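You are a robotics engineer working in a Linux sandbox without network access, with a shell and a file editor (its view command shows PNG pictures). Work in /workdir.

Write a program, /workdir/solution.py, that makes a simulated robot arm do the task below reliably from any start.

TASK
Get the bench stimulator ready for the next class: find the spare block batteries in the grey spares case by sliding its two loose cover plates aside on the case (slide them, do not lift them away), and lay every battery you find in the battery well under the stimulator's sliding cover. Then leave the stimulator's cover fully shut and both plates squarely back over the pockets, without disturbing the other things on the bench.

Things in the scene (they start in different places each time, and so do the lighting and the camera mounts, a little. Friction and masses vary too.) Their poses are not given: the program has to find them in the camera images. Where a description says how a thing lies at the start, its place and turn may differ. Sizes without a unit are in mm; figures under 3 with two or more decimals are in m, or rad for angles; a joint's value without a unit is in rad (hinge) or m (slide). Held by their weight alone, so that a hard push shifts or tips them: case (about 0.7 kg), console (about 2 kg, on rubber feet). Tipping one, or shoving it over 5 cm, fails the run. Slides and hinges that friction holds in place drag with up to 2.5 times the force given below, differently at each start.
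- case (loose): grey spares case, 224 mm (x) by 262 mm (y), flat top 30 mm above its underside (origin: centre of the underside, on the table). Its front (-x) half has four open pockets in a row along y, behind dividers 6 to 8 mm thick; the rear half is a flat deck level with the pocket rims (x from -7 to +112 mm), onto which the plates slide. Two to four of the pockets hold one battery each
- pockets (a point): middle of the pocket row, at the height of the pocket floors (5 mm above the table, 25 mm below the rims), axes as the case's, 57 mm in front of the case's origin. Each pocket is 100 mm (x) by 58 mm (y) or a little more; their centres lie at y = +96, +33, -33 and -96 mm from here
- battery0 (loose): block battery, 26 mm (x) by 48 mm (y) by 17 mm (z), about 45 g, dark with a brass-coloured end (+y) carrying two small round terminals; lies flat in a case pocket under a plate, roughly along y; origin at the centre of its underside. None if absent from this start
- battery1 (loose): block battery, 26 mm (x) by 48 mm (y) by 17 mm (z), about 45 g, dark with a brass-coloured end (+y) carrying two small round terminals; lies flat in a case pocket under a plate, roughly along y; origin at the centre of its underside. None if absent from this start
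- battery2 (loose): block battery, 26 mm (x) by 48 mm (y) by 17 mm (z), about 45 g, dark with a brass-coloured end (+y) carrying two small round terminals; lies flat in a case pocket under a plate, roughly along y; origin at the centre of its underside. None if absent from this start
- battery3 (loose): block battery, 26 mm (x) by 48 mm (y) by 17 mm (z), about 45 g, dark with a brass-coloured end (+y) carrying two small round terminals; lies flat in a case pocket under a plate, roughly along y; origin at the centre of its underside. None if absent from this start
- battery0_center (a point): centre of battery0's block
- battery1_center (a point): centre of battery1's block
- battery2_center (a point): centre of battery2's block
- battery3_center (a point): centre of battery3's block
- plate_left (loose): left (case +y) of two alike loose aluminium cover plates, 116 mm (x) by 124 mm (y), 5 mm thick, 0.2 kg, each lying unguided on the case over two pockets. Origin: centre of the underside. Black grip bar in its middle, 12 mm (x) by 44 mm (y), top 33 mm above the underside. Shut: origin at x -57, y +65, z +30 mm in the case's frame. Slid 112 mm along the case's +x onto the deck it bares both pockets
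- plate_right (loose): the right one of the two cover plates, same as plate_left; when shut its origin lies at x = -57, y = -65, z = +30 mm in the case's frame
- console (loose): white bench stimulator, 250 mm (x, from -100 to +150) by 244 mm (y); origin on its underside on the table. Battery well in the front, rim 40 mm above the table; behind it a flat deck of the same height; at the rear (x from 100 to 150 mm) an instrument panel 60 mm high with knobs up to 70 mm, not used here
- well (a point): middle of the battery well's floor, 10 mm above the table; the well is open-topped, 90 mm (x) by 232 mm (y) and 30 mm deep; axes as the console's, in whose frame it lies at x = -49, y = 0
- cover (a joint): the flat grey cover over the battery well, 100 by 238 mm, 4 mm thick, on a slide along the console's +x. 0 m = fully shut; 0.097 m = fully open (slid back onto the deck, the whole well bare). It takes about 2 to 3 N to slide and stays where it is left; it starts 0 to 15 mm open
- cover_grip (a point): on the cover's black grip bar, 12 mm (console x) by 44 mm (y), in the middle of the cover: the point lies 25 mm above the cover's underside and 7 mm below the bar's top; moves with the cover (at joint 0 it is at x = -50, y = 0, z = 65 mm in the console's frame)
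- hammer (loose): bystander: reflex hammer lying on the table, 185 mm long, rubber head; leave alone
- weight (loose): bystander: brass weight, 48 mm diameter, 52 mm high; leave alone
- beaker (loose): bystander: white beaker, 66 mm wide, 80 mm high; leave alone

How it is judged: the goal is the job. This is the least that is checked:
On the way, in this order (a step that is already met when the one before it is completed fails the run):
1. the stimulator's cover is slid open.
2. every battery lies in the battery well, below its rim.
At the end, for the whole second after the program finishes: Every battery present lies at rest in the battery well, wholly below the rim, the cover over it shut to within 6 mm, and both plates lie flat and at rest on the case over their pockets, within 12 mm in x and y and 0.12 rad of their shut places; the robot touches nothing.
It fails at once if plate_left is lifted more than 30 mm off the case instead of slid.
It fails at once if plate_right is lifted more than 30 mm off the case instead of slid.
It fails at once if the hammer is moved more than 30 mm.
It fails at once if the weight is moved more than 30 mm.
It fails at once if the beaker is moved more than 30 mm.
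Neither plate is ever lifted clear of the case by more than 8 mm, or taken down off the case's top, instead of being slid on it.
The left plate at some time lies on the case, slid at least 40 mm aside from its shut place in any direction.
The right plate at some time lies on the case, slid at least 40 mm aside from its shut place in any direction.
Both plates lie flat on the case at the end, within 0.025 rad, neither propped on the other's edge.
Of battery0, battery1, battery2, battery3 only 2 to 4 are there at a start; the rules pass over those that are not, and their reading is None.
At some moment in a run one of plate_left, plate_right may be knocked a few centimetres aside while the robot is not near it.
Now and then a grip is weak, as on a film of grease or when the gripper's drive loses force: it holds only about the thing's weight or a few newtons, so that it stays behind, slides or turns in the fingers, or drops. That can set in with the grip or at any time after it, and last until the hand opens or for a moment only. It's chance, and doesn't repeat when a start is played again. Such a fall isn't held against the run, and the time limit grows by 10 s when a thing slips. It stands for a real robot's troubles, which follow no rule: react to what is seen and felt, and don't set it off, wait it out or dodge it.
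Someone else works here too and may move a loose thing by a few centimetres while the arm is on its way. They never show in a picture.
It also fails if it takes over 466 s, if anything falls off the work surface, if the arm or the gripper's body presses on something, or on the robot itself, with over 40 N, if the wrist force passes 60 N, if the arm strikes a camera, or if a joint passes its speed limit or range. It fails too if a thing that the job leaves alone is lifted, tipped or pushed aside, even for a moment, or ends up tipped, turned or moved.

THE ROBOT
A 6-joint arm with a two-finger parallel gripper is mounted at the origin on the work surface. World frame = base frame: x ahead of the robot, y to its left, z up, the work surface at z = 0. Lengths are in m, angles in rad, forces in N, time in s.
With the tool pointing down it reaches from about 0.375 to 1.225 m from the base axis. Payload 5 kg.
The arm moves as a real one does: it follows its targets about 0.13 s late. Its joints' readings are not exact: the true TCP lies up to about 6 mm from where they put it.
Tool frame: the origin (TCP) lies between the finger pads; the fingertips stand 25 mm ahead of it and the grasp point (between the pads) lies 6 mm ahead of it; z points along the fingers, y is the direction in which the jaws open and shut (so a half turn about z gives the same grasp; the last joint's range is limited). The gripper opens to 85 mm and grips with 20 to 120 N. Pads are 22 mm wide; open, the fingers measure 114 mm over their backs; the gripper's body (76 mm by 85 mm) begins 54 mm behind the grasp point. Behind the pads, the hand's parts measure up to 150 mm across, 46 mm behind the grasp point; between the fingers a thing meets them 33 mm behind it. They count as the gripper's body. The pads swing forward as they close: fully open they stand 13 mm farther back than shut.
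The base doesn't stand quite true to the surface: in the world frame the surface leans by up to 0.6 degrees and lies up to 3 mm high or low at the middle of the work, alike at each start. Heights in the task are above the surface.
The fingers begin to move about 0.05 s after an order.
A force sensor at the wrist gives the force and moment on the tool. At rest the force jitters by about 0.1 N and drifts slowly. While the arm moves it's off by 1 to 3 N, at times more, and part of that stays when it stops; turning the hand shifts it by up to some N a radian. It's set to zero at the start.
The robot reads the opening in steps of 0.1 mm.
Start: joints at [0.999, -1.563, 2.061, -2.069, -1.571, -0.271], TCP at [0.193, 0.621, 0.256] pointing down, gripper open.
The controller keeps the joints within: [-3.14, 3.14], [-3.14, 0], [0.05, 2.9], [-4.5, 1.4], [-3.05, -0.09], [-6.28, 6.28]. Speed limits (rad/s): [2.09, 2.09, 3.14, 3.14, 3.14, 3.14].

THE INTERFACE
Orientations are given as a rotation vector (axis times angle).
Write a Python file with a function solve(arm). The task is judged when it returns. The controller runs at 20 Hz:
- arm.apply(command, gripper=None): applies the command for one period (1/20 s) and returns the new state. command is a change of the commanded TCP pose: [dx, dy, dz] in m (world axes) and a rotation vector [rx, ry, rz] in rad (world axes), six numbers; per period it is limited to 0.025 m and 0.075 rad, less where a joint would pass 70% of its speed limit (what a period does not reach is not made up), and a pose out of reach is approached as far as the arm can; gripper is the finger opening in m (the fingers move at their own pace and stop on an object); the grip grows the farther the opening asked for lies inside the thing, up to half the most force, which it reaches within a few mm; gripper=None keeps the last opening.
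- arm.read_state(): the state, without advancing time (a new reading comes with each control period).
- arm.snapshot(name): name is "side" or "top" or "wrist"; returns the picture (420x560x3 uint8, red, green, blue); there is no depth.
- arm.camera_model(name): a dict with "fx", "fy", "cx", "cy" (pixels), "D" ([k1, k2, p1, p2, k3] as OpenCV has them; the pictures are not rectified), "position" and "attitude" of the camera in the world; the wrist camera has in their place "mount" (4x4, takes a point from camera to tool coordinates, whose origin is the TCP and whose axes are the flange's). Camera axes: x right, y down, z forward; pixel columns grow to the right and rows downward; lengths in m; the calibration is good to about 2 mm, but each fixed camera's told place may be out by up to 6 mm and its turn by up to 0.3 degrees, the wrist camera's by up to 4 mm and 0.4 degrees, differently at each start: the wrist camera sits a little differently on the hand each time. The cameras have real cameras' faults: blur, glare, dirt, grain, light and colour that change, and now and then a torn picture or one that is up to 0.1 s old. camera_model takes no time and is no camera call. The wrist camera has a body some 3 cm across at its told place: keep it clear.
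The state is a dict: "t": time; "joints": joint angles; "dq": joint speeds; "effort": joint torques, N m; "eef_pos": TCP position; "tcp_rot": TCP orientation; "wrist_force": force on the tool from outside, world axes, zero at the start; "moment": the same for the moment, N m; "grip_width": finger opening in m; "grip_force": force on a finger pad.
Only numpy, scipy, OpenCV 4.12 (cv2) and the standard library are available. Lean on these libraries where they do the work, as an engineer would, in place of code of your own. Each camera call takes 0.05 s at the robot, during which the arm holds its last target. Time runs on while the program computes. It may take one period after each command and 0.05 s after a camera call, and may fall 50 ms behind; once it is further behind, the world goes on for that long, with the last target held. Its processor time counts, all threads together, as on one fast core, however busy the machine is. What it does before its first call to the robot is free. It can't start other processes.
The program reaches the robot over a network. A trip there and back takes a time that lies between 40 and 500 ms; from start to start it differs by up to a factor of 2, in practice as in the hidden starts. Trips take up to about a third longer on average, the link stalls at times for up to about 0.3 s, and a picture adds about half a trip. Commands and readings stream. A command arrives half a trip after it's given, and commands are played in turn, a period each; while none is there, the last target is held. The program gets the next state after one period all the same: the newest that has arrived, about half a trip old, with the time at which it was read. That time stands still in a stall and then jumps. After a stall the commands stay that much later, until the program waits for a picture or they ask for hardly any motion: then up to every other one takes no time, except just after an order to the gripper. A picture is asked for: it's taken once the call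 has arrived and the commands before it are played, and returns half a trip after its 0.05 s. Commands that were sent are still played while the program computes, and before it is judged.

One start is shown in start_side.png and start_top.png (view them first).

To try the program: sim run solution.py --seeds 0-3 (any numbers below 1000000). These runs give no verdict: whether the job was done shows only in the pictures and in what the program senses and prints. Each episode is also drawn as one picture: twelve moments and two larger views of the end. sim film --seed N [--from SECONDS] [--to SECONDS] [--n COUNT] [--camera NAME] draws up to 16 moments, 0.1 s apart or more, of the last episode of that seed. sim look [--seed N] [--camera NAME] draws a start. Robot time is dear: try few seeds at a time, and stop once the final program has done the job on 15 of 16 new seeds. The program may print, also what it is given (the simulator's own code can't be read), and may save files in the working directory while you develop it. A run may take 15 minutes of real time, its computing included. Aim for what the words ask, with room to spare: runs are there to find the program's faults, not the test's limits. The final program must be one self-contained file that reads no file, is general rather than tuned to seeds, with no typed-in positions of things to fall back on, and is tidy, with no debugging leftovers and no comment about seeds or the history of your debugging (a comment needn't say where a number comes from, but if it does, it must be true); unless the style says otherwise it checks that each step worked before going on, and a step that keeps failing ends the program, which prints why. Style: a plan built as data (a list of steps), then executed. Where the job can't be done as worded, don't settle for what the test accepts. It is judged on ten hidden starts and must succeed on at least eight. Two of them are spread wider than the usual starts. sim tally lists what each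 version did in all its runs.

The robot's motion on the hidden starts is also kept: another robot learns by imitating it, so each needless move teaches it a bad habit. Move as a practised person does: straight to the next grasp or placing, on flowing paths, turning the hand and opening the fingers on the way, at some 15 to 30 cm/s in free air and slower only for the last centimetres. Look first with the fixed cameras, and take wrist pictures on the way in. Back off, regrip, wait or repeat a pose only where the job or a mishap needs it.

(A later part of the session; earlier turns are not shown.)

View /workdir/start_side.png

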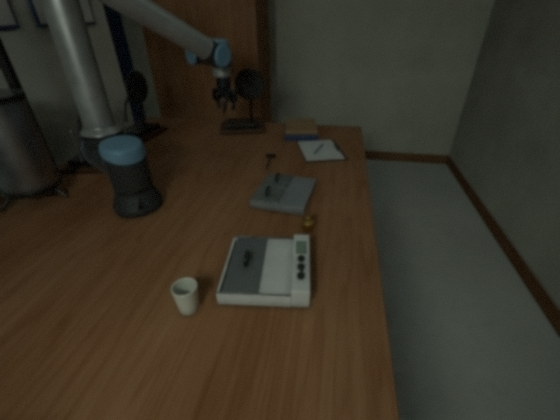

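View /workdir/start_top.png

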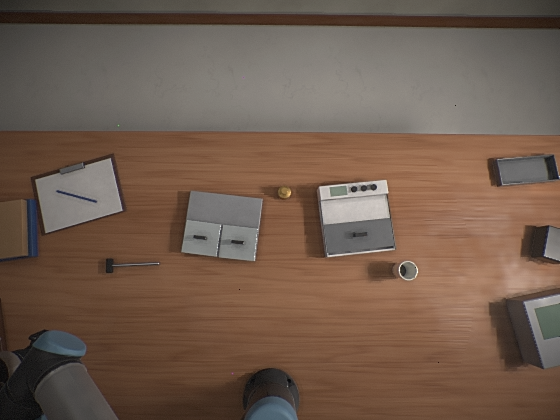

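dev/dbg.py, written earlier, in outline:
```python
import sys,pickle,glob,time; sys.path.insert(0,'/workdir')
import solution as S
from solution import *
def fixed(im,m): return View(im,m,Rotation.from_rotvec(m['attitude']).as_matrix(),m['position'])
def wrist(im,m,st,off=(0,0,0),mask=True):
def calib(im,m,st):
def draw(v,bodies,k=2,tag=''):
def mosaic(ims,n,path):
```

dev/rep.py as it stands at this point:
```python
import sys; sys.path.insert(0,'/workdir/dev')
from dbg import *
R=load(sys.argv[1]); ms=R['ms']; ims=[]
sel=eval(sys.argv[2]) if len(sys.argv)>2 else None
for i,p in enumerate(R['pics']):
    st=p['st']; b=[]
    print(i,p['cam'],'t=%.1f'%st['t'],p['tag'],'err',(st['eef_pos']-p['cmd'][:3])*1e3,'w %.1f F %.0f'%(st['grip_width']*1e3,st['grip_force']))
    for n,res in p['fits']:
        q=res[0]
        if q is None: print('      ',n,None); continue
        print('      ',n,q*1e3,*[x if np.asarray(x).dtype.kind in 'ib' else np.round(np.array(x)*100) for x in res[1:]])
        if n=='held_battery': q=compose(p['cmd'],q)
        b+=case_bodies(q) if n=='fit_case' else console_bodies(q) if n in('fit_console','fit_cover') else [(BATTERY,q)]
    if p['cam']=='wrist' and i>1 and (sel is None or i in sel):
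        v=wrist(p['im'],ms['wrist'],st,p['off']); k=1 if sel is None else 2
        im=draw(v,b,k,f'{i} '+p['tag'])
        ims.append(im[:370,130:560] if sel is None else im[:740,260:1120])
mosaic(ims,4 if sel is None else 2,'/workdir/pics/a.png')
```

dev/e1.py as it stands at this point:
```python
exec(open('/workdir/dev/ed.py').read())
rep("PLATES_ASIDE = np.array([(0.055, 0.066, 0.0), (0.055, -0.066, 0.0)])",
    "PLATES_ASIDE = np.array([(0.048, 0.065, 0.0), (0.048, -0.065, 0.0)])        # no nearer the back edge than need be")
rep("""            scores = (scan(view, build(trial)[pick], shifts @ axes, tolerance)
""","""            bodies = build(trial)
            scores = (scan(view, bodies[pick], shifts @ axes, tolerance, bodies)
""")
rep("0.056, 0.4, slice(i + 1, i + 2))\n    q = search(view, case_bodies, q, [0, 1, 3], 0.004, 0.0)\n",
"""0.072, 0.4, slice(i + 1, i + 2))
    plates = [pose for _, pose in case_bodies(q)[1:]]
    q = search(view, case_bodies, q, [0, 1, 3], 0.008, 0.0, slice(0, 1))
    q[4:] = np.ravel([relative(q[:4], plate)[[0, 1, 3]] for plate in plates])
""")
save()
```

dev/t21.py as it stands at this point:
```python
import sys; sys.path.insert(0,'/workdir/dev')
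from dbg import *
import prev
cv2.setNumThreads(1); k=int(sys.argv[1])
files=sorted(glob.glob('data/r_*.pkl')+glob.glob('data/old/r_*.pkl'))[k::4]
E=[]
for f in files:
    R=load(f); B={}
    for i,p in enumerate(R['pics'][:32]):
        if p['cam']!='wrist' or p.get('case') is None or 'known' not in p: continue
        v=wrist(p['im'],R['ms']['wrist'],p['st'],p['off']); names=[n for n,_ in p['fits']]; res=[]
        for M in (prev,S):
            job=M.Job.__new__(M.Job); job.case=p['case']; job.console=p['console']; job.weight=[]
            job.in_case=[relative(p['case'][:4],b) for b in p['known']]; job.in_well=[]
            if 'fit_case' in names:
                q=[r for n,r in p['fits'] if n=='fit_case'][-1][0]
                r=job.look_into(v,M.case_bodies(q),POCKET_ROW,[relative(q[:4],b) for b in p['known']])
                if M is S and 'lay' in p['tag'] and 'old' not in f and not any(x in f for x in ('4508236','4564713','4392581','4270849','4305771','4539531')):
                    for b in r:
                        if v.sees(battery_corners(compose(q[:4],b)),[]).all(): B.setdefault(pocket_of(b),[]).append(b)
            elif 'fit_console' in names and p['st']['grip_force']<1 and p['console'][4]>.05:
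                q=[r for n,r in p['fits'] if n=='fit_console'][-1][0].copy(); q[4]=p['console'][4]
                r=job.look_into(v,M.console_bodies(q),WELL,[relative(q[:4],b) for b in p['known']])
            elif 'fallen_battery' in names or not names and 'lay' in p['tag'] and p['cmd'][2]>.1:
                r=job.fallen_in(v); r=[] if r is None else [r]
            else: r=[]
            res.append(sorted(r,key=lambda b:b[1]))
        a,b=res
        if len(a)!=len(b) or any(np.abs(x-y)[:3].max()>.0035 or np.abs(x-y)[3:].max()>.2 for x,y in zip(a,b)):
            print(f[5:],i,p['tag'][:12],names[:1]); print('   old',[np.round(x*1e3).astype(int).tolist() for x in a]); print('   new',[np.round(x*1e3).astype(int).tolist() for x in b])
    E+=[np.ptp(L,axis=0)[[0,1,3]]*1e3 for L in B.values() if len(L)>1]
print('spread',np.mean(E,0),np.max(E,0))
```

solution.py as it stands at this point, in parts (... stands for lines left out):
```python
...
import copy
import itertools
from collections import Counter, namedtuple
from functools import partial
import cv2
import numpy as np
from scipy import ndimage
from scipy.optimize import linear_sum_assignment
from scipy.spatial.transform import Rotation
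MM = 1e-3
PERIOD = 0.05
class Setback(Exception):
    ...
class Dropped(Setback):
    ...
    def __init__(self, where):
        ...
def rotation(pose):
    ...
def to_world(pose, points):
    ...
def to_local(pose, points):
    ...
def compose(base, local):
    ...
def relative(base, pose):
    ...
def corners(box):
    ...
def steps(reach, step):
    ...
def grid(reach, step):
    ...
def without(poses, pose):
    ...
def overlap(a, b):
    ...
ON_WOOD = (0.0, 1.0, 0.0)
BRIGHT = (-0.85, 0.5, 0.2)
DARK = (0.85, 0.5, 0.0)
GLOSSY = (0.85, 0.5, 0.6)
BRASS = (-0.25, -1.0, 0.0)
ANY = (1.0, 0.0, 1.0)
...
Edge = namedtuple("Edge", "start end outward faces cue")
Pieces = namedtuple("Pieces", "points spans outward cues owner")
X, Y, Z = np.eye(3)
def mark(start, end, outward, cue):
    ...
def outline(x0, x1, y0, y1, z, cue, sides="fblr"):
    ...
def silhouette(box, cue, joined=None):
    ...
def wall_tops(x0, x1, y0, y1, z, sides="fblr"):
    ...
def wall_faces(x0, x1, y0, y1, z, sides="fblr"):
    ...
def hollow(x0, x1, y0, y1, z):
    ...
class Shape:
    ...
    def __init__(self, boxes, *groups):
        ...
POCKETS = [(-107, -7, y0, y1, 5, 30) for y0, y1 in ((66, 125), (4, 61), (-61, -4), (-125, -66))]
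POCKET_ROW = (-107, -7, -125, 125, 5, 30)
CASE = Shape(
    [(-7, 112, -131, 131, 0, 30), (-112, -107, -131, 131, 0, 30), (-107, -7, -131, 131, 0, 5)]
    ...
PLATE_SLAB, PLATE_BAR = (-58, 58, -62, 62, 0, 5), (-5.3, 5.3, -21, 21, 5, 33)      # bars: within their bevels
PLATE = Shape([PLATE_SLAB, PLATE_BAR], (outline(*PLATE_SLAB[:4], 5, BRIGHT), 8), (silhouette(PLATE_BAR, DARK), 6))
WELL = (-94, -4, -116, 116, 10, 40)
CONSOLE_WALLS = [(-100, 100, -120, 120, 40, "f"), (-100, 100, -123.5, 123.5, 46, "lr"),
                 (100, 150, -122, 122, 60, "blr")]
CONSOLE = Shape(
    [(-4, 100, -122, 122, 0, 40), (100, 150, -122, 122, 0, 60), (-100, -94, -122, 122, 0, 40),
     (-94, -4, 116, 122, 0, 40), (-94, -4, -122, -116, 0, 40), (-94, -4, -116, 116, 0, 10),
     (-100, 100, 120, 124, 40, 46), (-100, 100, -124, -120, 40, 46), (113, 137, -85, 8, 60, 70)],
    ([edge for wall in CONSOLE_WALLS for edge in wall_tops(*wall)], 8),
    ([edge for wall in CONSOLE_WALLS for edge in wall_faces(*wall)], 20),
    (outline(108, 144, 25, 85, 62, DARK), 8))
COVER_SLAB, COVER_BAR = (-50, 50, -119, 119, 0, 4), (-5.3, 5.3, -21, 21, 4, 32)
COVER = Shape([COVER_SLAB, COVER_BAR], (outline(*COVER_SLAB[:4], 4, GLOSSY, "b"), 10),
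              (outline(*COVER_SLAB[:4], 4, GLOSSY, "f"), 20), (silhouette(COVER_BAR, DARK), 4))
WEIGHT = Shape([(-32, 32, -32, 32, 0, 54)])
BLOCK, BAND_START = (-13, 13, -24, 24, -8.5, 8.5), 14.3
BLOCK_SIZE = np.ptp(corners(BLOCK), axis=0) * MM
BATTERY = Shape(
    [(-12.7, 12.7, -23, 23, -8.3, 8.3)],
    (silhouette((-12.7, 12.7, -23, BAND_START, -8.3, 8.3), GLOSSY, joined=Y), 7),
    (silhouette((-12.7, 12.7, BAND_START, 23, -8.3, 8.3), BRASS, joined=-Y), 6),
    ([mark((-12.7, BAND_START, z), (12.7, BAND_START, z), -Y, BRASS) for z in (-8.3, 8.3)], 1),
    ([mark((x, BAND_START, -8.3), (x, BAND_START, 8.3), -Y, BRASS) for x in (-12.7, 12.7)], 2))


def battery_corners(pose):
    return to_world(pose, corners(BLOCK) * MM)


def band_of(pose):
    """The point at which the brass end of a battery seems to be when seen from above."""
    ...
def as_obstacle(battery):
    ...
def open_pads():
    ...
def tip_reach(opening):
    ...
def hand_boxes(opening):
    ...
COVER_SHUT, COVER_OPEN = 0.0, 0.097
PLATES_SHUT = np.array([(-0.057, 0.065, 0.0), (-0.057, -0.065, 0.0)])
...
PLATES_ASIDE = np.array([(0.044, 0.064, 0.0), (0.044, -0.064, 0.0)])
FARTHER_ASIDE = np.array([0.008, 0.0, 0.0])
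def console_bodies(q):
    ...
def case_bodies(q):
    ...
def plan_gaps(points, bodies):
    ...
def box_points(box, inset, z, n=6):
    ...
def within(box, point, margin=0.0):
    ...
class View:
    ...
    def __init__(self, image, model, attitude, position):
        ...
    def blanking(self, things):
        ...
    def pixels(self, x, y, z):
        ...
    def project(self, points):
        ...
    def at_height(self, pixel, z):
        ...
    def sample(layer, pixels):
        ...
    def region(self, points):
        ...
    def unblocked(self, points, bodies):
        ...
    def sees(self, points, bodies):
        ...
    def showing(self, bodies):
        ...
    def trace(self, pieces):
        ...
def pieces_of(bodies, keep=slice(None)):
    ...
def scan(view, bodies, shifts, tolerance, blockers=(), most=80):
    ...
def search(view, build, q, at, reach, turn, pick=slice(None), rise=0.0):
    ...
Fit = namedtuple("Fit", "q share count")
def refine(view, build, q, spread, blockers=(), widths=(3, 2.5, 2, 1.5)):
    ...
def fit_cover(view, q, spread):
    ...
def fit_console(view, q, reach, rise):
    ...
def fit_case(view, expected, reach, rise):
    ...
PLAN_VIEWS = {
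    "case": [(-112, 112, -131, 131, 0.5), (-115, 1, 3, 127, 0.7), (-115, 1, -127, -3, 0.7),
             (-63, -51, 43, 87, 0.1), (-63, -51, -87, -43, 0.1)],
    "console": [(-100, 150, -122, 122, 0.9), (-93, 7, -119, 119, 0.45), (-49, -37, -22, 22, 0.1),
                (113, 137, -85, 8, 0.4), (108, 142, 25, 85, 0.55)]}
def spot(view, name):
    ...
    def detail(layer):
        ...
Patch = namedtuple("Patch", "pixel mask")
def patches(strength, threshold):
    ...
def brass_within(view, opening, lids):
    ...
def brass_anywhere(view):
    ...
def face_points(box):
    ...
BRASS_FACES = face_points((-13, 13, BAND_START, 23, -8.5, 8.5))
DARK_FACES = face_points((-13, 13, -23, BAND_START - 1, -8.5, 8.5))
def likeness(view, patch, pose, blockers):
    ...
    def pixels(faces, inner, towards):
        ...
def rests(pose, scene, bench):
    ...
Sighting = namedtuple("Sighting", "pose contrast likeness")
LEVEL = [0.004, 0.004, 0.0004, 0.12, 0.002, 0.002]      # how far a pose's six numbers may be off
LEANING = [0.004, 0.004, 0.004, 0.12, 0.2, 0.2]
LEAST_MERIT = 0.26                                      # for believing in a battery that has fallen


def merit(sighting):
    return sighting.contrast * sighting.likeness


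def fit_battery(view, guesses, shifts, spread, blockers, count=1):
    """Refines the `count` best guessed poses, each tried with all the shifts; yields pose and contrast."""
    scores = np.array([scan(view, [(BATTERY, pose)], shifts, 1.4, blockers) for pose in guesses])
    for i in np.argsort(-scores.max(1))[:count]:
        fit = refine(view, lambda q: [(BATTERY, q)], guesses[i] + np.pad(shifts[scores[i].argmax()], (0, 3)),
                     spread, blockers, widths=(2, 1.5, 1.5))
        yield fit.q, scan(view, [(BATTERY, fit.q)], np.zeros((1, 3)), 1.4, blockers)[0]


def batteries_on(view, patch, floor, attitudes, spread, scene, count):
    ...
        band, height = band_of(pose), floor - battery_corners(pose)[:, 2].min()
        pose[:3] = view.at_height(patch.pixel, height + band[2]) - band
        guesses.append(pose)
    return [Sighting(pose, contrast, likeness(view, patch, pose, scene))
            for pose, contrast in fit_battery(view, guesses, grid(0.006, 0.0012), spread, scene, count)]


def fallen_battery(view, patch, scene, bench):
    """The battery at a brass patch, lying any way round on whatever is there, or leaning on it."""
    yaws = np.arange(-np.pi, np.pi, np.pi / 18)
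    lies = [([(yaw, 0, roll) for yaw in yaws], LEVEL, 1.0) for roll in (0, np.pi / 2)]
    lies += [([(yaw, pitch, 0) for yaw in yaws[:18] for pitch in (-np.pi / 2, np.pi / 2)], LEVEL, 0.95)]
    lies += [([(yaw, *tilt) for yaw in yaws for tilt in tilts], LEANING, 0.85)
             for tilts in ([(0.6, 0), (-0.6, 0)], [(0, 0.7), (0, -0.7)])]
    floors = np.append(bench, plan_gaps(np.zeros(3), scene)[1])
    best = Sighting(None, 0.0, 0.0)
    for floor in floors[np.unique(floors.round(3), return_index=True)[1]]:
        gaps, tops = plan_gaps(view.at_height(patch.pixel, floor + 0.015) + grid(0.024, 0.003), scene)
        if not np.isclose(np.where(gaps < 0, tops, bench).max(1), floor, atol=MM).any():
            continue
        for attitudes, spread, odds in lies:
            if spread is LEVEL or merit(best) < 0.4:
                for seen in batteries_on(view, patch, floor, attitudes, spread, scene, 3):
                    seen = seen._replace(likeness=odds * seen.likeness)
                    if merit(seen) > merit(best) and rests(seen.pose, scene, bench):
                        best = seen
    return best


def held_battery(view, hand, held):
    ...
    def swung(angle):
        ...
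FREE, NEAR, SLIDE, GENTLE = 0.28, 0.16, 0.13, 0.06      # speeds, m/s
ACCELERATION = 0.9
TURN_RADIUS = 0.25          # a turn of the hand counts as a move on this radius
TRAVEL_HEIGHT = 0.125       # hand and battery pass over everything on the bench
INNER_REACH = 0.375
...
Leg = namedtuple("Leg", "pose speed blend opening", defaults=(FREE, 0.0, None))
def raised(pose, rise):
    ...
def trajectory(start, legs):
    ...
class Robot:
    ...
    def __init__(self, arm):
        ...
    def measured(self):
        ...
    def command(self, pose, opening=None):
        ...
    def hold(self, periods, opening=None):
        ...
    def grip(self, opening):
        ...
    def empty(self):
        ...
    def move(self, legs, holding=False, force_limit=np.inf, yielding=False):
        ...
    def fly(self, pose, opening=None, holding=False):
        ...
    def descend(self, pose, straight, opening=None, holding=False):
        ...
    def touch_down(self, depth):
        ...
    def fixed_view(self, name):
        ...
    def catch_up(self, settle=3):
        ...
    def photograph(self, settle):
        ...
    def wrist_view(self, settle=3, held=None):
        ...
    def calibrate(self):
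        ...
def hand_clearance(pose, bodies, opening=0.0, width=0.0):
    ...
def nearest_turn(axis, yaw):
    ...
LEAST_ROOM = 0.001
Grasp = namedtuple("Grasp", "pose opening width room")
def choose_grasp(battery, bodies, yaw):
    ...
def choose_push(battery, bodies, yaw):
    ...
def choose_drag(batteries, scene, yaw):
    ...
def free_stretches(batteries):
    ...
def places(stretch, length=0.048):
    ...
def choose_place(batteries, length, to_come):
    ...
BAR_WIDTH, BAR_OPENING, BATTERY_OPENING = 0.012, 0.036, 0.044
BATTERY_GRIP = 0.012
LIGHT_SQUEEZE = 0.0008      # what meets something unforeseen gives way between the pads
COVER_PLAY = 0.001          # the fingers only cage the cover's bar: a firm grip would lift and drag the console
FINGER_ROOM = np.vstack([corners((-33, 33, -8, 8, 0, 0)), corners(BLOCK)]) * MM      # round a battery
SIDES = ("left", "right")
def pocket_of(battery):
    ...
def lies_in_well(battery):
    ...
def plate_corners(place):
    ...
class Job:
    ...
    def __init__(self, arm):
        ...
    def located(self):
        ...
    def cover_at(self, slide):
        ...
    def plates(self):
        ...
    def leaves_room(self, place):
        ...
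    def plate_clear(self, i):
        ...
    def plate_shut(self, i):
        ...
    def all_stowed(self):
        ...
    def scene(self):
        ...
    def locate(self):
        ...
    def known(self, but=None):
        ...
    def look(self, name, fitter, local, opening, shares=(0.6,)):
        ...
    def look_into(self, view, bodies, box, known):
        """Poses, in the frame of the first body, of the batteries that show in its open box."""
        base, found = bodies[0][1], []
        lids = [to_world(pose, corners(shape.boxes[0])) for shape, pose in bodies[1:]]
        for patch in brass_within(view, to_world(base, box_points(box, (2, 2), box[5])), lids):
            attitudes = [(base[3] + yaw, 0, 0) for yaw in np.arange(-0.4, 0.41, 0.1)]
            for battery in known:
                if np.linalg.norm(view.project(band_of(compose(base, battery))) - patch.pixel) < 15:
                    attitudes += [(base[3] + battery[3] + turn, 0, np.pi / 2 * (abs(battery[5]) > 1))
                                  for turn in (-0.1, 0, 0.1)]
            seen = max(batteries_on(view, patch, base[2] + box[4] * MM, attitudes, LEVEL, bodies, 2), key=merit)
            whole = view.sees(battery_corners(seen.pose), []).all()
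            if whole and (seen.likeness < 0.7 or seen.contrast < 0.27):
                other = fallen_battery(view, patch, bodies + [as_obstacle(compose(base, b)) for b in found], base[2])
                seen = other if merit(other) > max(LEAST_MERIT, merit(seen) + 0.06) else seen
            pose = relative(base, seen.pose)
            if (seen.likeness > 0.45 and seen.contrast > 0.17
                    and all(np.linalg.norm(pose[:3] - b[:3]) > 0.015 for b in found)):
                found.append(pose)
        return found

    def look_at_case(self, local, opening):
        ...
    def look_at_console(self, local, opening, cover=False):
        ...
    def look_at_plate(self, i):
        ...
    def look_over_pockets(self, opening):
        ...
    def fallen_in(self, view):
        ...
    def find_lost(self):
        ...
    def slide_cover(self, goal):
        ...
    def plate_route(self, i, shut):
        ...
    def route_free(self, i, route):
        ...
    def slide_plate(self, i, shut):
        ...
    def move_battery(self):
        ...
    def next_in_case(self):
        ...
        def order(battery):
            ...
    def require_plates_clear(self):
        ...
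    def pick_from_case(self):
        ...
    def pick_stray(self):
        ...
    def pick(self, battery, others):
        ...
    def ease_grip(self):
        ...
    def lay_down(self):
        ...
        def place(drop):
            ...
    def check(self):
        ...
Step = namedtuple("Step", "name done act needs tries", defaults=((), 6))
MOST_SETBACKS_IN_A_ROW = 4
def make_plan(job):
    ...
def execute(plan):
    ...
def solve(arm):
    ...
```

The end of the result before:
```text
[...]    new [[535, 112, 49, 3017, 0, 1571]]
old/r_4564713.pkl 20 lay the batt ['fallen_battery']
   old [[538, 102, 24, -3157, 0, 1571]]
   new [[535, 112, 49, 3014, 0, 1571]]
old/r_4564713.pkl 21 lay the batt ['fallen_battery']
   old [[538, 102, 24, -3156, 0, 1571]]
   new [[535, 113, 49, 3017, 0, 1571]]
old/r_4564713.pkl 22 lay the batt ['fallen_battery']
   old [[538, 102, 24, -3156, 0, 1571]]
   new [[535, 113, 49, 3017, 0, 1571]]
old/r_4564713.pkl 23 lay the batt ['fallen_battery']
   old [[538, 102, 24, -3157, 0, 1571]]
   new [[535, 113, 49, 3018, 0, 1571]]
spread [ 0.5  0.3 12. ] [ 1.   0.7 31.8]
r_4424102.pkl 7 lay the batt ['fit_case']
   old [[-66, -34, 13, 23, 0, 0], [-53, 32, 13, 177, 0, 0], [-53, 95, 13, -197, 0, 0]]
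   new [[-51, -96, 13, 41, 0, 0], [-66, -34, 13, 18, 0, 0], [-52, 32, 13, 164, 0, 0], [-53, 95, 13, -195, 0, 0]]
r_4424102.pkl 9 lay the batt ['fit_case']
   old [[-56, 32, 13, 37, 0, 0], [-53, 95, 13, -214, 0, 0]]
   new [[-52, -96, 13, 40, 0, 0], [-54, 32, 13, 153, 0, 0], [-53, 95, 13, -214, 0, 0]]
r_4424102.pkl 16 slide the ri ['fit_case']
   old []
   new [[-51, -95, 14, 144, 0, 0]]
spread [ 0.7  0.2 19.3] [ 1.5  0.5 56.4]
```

```bash
cd /workdir && python3 dev/rep.py 4424102 | tail -22 | cut -c1-130;  python3 - <<'E'
import sys; sys.path.insert(0,'/workdir/dev')
from dbg import *
ims=[]
for key in '4576833 4515110 4424102 4241777 4403216 4532411 4520399 4416858 4272203 4561944 4306010 4305771'.split():
    R=load(key); p=[p for p in R['pics'] if 'lay' in p['tag']][0]
    im=cv2.resize(p['im'][:290,200:350,::-1],None,fx=1.6,fy=1.6); cv2.putText(im,key,(2,15),0,.5,(0,255,255),1); ims.append(im)
top=np.vstack([np.hstack(ims[:6]),np.hstack(ims[6:])])
p=load('4424102')['pics'][16]; b=cv2.resize(p['im'][60:300,60:420,::-1],(1440,960))[200:760]
cv2.imwrite('pics/a.png',np.vstack([top,b]))
E
```

View /workdir/pics/a.png

```text
11 wrist t=43.3 lay the batteries in the well err [-0. -0. -0.] w 44.1 F 0
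       fit_case [ 475.3  248.1    9.1 -120.6   43.5   65.5   -4.    42.7  -64.2  -12.6] [89. 94. 11.] [133  81   9]
       battery_at [ 432.2  349.4   22.6 -417.5   -0.     0. ] 48.0 89.0
12 wrist t=48.9 lay the batteries in the well err [-0.   0.  -0.1] w 25.6 F 23
       fit_console [ 510.5 -206.9    3.8  -86.7   95.9] [97. 85.] [60 68]
       battery_at [ 461.9 -204.8   22.3  -65.8   -0.    -0.1] 58.0 91.0
       held_battery [  0.   0. -19.   0.  -0.   0.] False
13 wrist t=52.2 shut the cover err [-0.  0. -0.] w 36.0 F 0
       fit_console [ 511.8 -205.1    4.1  -89.7   95.5] [89. 82.] [102  71]
       battery_at [ 456.  -272.2   22.6  -25.5   -0.     0. ] 54.0 89.0
       battery_at [ 462.5 -202.9   22.5  -42.2   -0.     0.1] 65.0 94.0
       battery_at [ 468.7 -132.1   22.5  -89.3    0.1    0. ] 60.0 92.0
14 wrist t=55.7 shut the cover err [ 0. -0. -0.] w 36.0 F 0
       fit_console [ 511.5 -207.     3.2  -87.3   -0.1] [100.  78.] [22 58]
15 wrist t=58.9 slide the left plate back err [-0. -0. -0.] w 36.0 F 0
       fit_case [ 476.2  247.1    7.4 -120.8   44.    65.2   -0.3   43.9  -63.3  -12. ] [98. 90.  5.] [179  79  19]
16 wrist t=63.8 slide the right plate back err [-0.  0. -0.] w 36.0 F 0
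       fit_case [ 476.6  244.9    6.5 -120.4  -56.4   65.6   -0.3   10.1 -125.2   41.7] [96. 81. 98.] [127  47  49]
       battery_at [417.8 157.9  20.  307.1  -0.   -0. ] 37.0 40.0
       fallen_battery [  400.2   177.     35.5  -298.6 -1570.8    -0. ] 28.0 59.0
17 wrist t=69.2 check the plates err [ 0.  0. -0.] w 36.0 F 0
       fit_case [ 476.4  244.2    7.7 -121.3  -57.7   65.9   -2.   -57.   -64.7   -0.4] [ 97.  89. 100.] [68 72 80]
```

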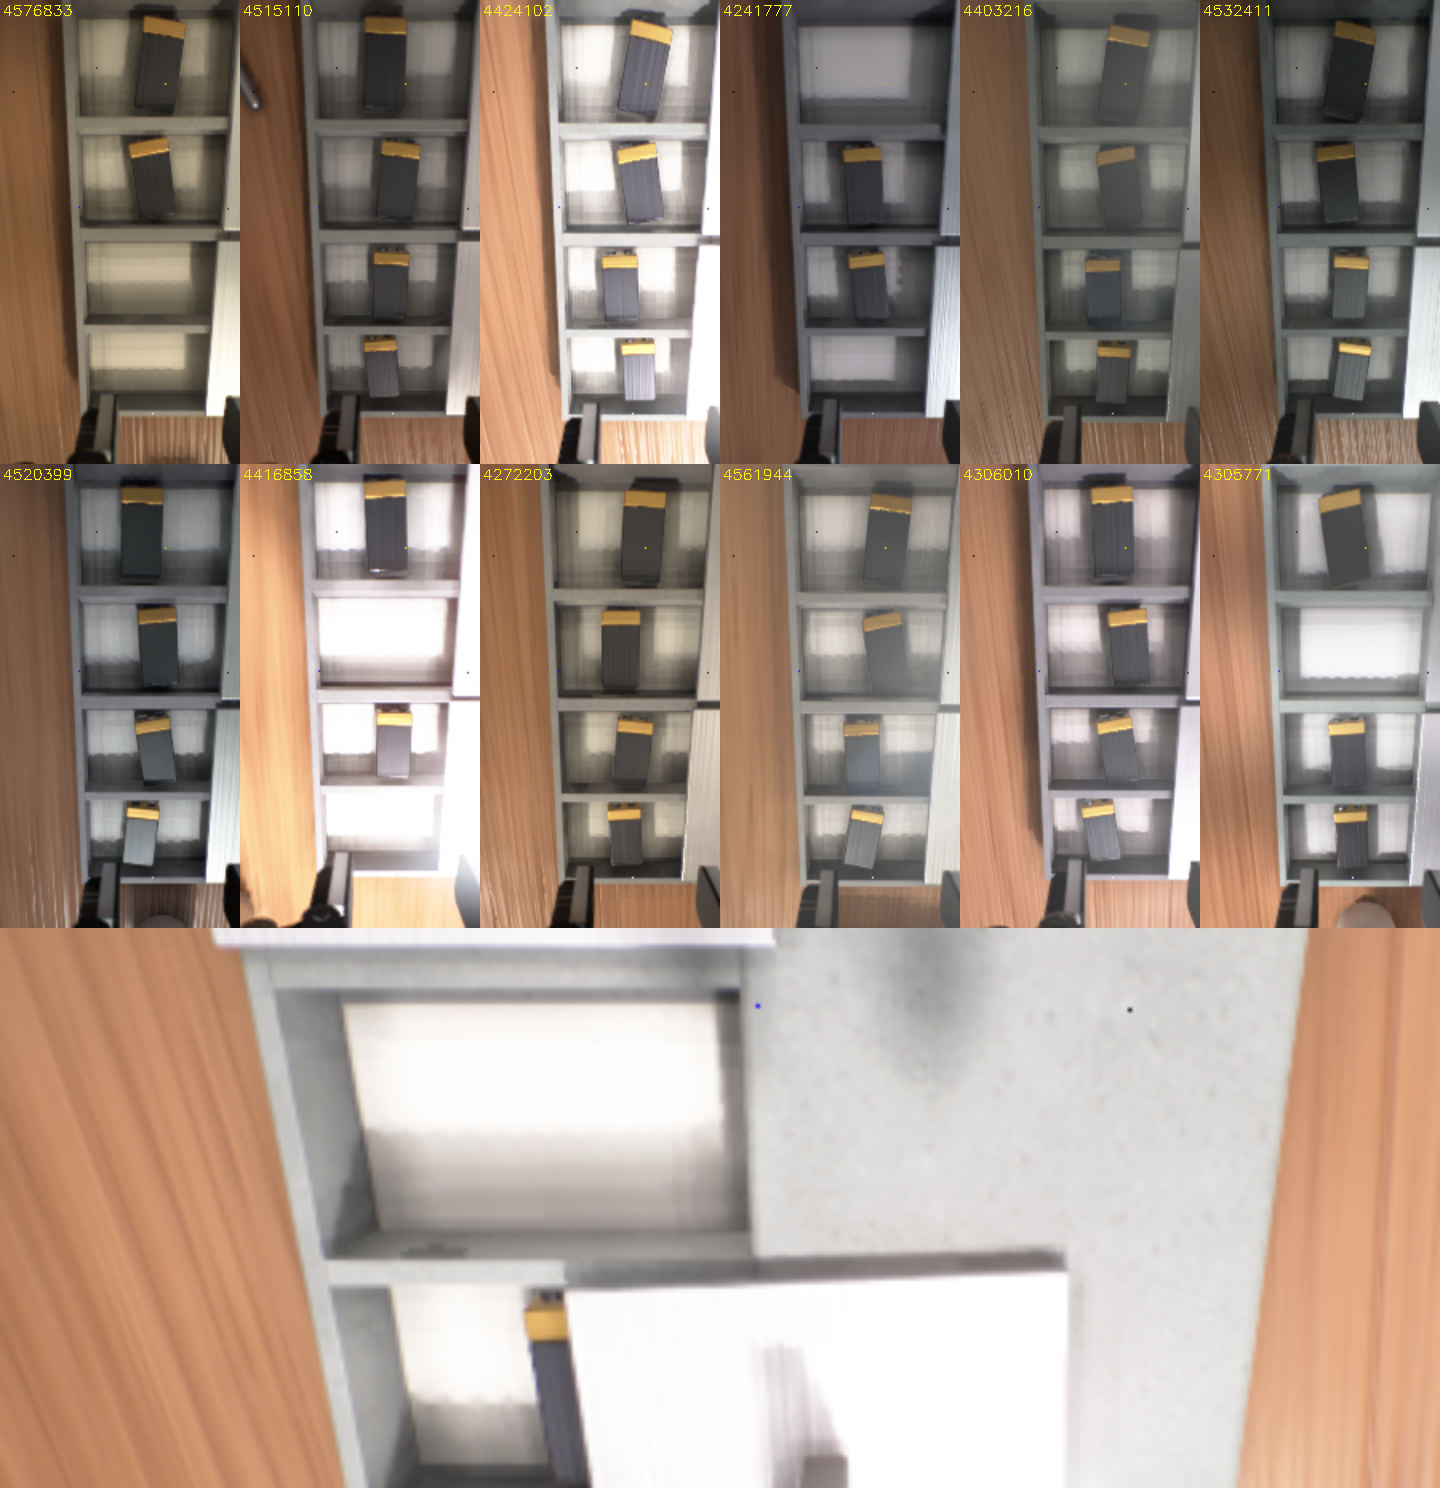

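```bash
cd /workdir && cat > dev/e12.py <<'E'
exec(open('/workdir/dev/ed.py').read())
between("BATTERY = Shape(","def battery_corners(",'''

def battery_shape(block, band, seam):
    """A battery whose block, brass band and the seam between them are cut into pieces of these lengths."""
    return Shape(
        [(-12.7, 12.7, -23, 23, -8.3, 8.3)],
        (silhouette((-12.7, 12.7, -23, BAND_START, -8.3, 8.3), GLOSSY, joined=Y), block),
        (silhouette((-12.7, 12.7, BAND_START, 23, -8.3, 8.3), BRASS, joined=-Y), band),
        ([mark((-12.7, BAND_START, z), (12.7, BAND_START, z), -Y, BRASS) for z in (-8.3, 8.3)], seam),
        ([mark((x, BAND_START, -8.3), (x, BAND_START, 8.3), -Y, BRASS) for x in (-12.7, 12.7)], 1.5 * seam))


# The whole outline tells how a battery lies; once that is known, the sharp seam tells its turn best.
BATTERY, BATTERY_BY_SEAM = battery_shape(5, 4, 2), battery_shape(8, 8, 1)


''')
between("def fit_battery(","def fallen_battery(",'''def fit_battery(view, guesses, shifts, spread, blockers, count=1, shape=BATTERY):
    """Refines the `count` best guessed poses, each tried with all the shifts; yields pose and contrast."""
    scores = np.array([scan(view, [(shape, pose)], shifts, 1.4, blockers) for pose in guesses])
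    for i in np.argsort(-scores.max(1))[:count]:
        fit = refine(view, lambda q: [(shape, q)], guesses[i] + np.pad(shifts[scores[i].argmax()], (0, 3)),
                     spread, blockers, widths=(2, 1.5, 1.5))
        yield fit.q, scan(view, [(BATTERY, fit.q)], np.zeros((1, 3)), 1.4, blockers)[0]


def batteries_on(view, patch, floor, attitudes, spread, scene, count, shape=BATTERY):
    """The likeliest batteries, in the attitudes (yaw, pitch, roll) on a floor, whose brass end is the patch."""
    guesses = []
    for attitude in attitudes:
        pose = np.array([0, 0, 0, *attitude])
        band, height = band_of(pose), floor - battery_corners(pose)[:, 2].min()
        pose[:3] = view.at_height(patch.pixel, height + band[2]) - band
        guesses.append(pose)
    return [Sighting(pose, contrast, likeness(view, patch, pose, scene))
            for pose, contrast in fit_battery(view, guesses, grid(0.006, 0.0012), spread, scene, count, shape)]


''')
rep("""            seen = max(batteries_on(view, patch, base[2] + box[4] * MM, attitudes, LEVEL, bodies, 2), key=merit)
""","""            floor = base[2] + box[4] * MM
            seen = max(batteries_on(view, patch, floor, attitudes, LEVEL, bodies, 2, BATTERY_BY_SEAM), key=merit)
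""")
save()
E
python3 dev/e12.py; sed -i "s/^print('spread'/if E: print('spread'/" dev/t21.py; for k in 0 1 2 3; do OMP_NUM_THREADS=1 python3 dev/t21.py $k > /tmp/o$k 2>&1 & done; wait; cat /tmp/o[0-3]; python3 - <<'E'
import sys; sys.path.insert(0,'/workdir/dev')
from dbg import *
A=[]
for f in sorted(glob.glob('data/r_*.pkl')):
    if any(k in f for k in ('4564713','4392581')): continue
    R=load(f)
    for i,p in enumerate(R['pics']):
        fc=[r for n,r in p['fits'] if n=='fit_case']
        if not fc or fc[-1][1][0]<.6: continue
        q=fc[-1][0]; v=wrist(p['im'],R['ms']['wrist'],p['st'],p['off']); b=case_bodies(q)
        lids=np.any([v.region(to_world(pose,corners(s.boxes[0]))) for s,pose in b[1:]],0)
        allin=v.region(to_world(q[:4],box_points(POCKET_ROW,(2,2),30)))&(v.free>0)&~lids
        if allin.sum()<100: continue
        w=(v.shades[...,1]-np.median(v.shades[allin,1]))
        for k,pk in enumerate(POCKETS):
            if v.sees(to_world(q[:4],box_points(pk,(20,6),22)),b).mean()>.95:
                m=v.region(to_world(q[:4],box_points(pk,(2,2),30)))&allin
                A.append((np.sort(w[m])[-25],f[7:14],i,k))
A.sort(); x=np.array([a[0] for a in A]); print(np.histogram(x,[-1,.3,.4,.5,.6,.7,.8,1,1.2,1.5,2,2.5,3,9])); print([(round(float(a[0]),2),*a[1:]) for a in A if .55<a[0]<2])
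E
```

```text
spread [ 0.6  0.3 17.2] [ 1.6  0.8 39.6]
spread [ 0.5  0.3 13.6] [ 1.   0.7 32.4]
r_4424102.pkl 7 lay the batt ['fit_case']
   old [[-66, -34, 13, 23, 0, 0], [-53, 32, 13, 177, 0, 0], [-53, 95, 13, -197, 0, 0]]
   new [[-51, -96, 13, 83, 0, 0], [-66, -34, 13, 19, 0, 0], [-52, 32, 13, 165, 0, 0], [-53, 95, 13, -195, 0, 0]]
r_4424102.pkl 9 lay the batt ['fit_case']
   old [[-56, 32, 13, 37, 0, 0], [-53, 95, 13, -214, 0, 0]]
   new [[-52, -96, 13, 44, 0, 0], [-54, 32, 13, 157, 0, 0], [-53, 95, 13, -214, 0, 0]]
r_4424102.pkl 16 slide the ri ['fit_case']
   old []
   new [[-51, -95, 14, 71, 0, 0]]
spread [ 0.7  0.2 20.5] [ 1.5  0.6 58.5]
(array([74, 15,  4,  4,  1,  1,  1,  0,  0, 13, 17, 85, 54]), array([-1. ,  0.3,  0.4,  0.5,  0.6,  0.7,  0.8,  1. ,  1.2,  1.5,  2. ,  2.5,  3. ,  9. ]))
[(0.56, '4416858', 14, 3), (0.58, '4416858', 15, 2), (0.6, '4416858', 13, 1), (0.67, '4416858', 15, 3), (0.75, '4416858', 7, 1), (0.93, '4416858', 6, 1), (1.63, '4561944', 11, 1), (1.65, '4403216', 7, 1), (1.71, '4403216', 12, 1), (1.73, '4561944', 11, 0), (1.78, '4403216', 7, 0), (1.8, '4561944', 7, 1), (1.82, '4561944', 6, 1), (1.84, '4561944', 9, 3), (1.84, '4561944', 5, 1), (1.88, '4532411', 6, 1), (1.9, '4403216', 7, 2), (1.96, '4561944', 6, 0), (1.99, '4561944', 6, 2)]
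```

```bash
cd /workdir && cat > dev/t22.py <<'E'
import sys; sys.path.insert(0,'/workdir/dev')
from dbg import *
cv2.setNumThreads(1); rows=[]
for f in sorted(glob.glob('data/r_*'))[int(sys.argv[1])::4]:
  if any(k in f for k in ('4564713','4392581')): continue
  R=load(f)
  for i,p in enumerate(R['pics'][2:],2):
    for n,res in p['fits']:
      if n in('fit_case','fit_console'):
        v=wrist(p['im'],R['ms']['wrist'],p['st'],p['off']); q=res[0]
        if p['st']['grip_force']>1: v=v.blanking([to_world(v.hand,corners(b)) for b in hand_boxes(p['st']['grip_width'])]+[to_world(v.hand,corners((-16,16,-28,28,-33,-8))*MM)])
        b,box=(case_bodies(q),POCKET_ROW) if n=='fit_case' else (console_bodies(q),WELL)
        if box is WELL and q[4]<.09: continue
        base=b[0][1]; lids=[to_world(pose,corners(s.boxes[0])) for s,pose in b[1:]]
        for pa in brass_within(v,to_world(base,box_points(box,(2,2),box[5])),lids):
            s=max(batteries_on(v,pa,base[2]+box[4]*MM,[(base[3]+y,0,0) for y in np.arange(-.4,.41,.1)],LEVEL,b,2,BATTERY_BY_SEAM),key=merit)
            whole=v.sees(battery_corners(s.pose),[]).all(); rows.append((s.contrast,s.likeness,whole))
            if s.likeness<.7 or s.contrast<.3: print(f[-11:],i,n,pa.pixel.round(),pa.mask.sum(),'c %.2f l %.2f'%s[1:],'whole' if whole else '',np.round(relative(base,s.pose)[:2]*1e3),'ACCEPT' if s.likeness>.45 and s.contrast>.17 else '')
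print(len(rows))
E
for k in 0 1 2 3; do OMP_NUM_THREADS=1 python3 dev/t22.py $k > /tmp/o$k 2>&1 & done; wait; cat /tmp/o[0-3]
```

```text
4306010.pkl 11 fit_case [286. 294.] 55 c 0.28 l 0.66  [-66. -96.] ACCEPT
4424102.pkl 8 fit_console [340. 196.] 594 c 0.12 l 0.18  [ 1. 64.] 
4424102.pkl 16 fit_case [196. 208.] 82 c 0.49 l 0.67 whole [-51. -95.] ACCEPT
88
4508236.pkl 11 fit_case [291.  10.] 301 c 0.42 l 0.65  [-71.  32.] ACCEPT
4508236.pkl 13 fit_case [299.   9.] 271 c 0.41 l 0.69  [-70.  32.] ACCEPT
4508236.pkl 15 fit_case [270. 187.] 200 c 0.42 l 0.67 whole [-80.  21.] ACCEPT
4508236.pkl 16 fit_case [269. 187.] 181 c 0.41 l 0.67 whole [-80.  21.] ACCEPT
4508236.pkl 17 fit_case [271. 170.] 94 c 0.44 l 0.66 whole [-80.  26.] ACCEPT
4508236.pkl 18 fit_case [170.  66.] 324 c 0.37 l 0.64 whole [-84.  29.] ACCEPT
4508236.pkl 19 fit_case [269. 186.] 169 c 0.43 l 0.66 whole [-80.  25.] ACCEPT
4508236.pkl 20 fit_case [269. 187.] 174 c 0.41 l 0.67 whole [-79.  25.] ACCEPT
4508236.pkl 21 fit_case [269. 187.] 169 c 0.42 l 0.67 whole [-80.  25.] ACCEPT
4508236.pkl 22 fit_case [269. 187.] 172 c 0.43 l 0.67 whole [-80.  25.] ACCEPT
4508236.pkl 23 fit_case [269. 186.] 181 c 0.42 l 0.67 whole [-80.  25.] ACCEPT
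4508236.pkl 24 fit_case [269. 187.] 171 c 0.42 l 0.67 whole [-80.  25.] ACCEPT
4508236.pkl 25 fit_case [269. 187.] 171 c 0.43 l 0.67 whole [-80.  25.] ACCEPT
4508236.pkl 26 fit_case [269. 187.] 173 c 0.42 l 0.67 whole [-80.  25.] ACCEPT
4508236.pkl 27 fit_case [269. 187.] 169 c 0.42 l 0.67 whole [-80.  25.] ACCEPT
4539531.pkl 8 fit_console [316. 296.] 59 c 0.17 l 0.49  [-31. -57.] ACCEPT
86
4403216.pkl 10 fit_case [301. 346.] 20 c 0.15 l 0.49  [ -46. -103.] 
4561944.pkl 11 fit_case [293. 180.] 196 c 0.27 l 0.85 whole [-48.  33.] ACCEPT
93
4305771.pkl 11 fit_case [281. 297.] 39 c 0.30 l 0.82  [-81. -31.] ACCEPT
4416858.pkl 15 fit_case [196. 201.] 48 c 0.09 l 0.00 whole [ -89. -129.] 
4520399.pkl 11 fit_case [288. 298.] 143 c 0.33 l 0.69  [-65. -98.] ACCEPT
49
```

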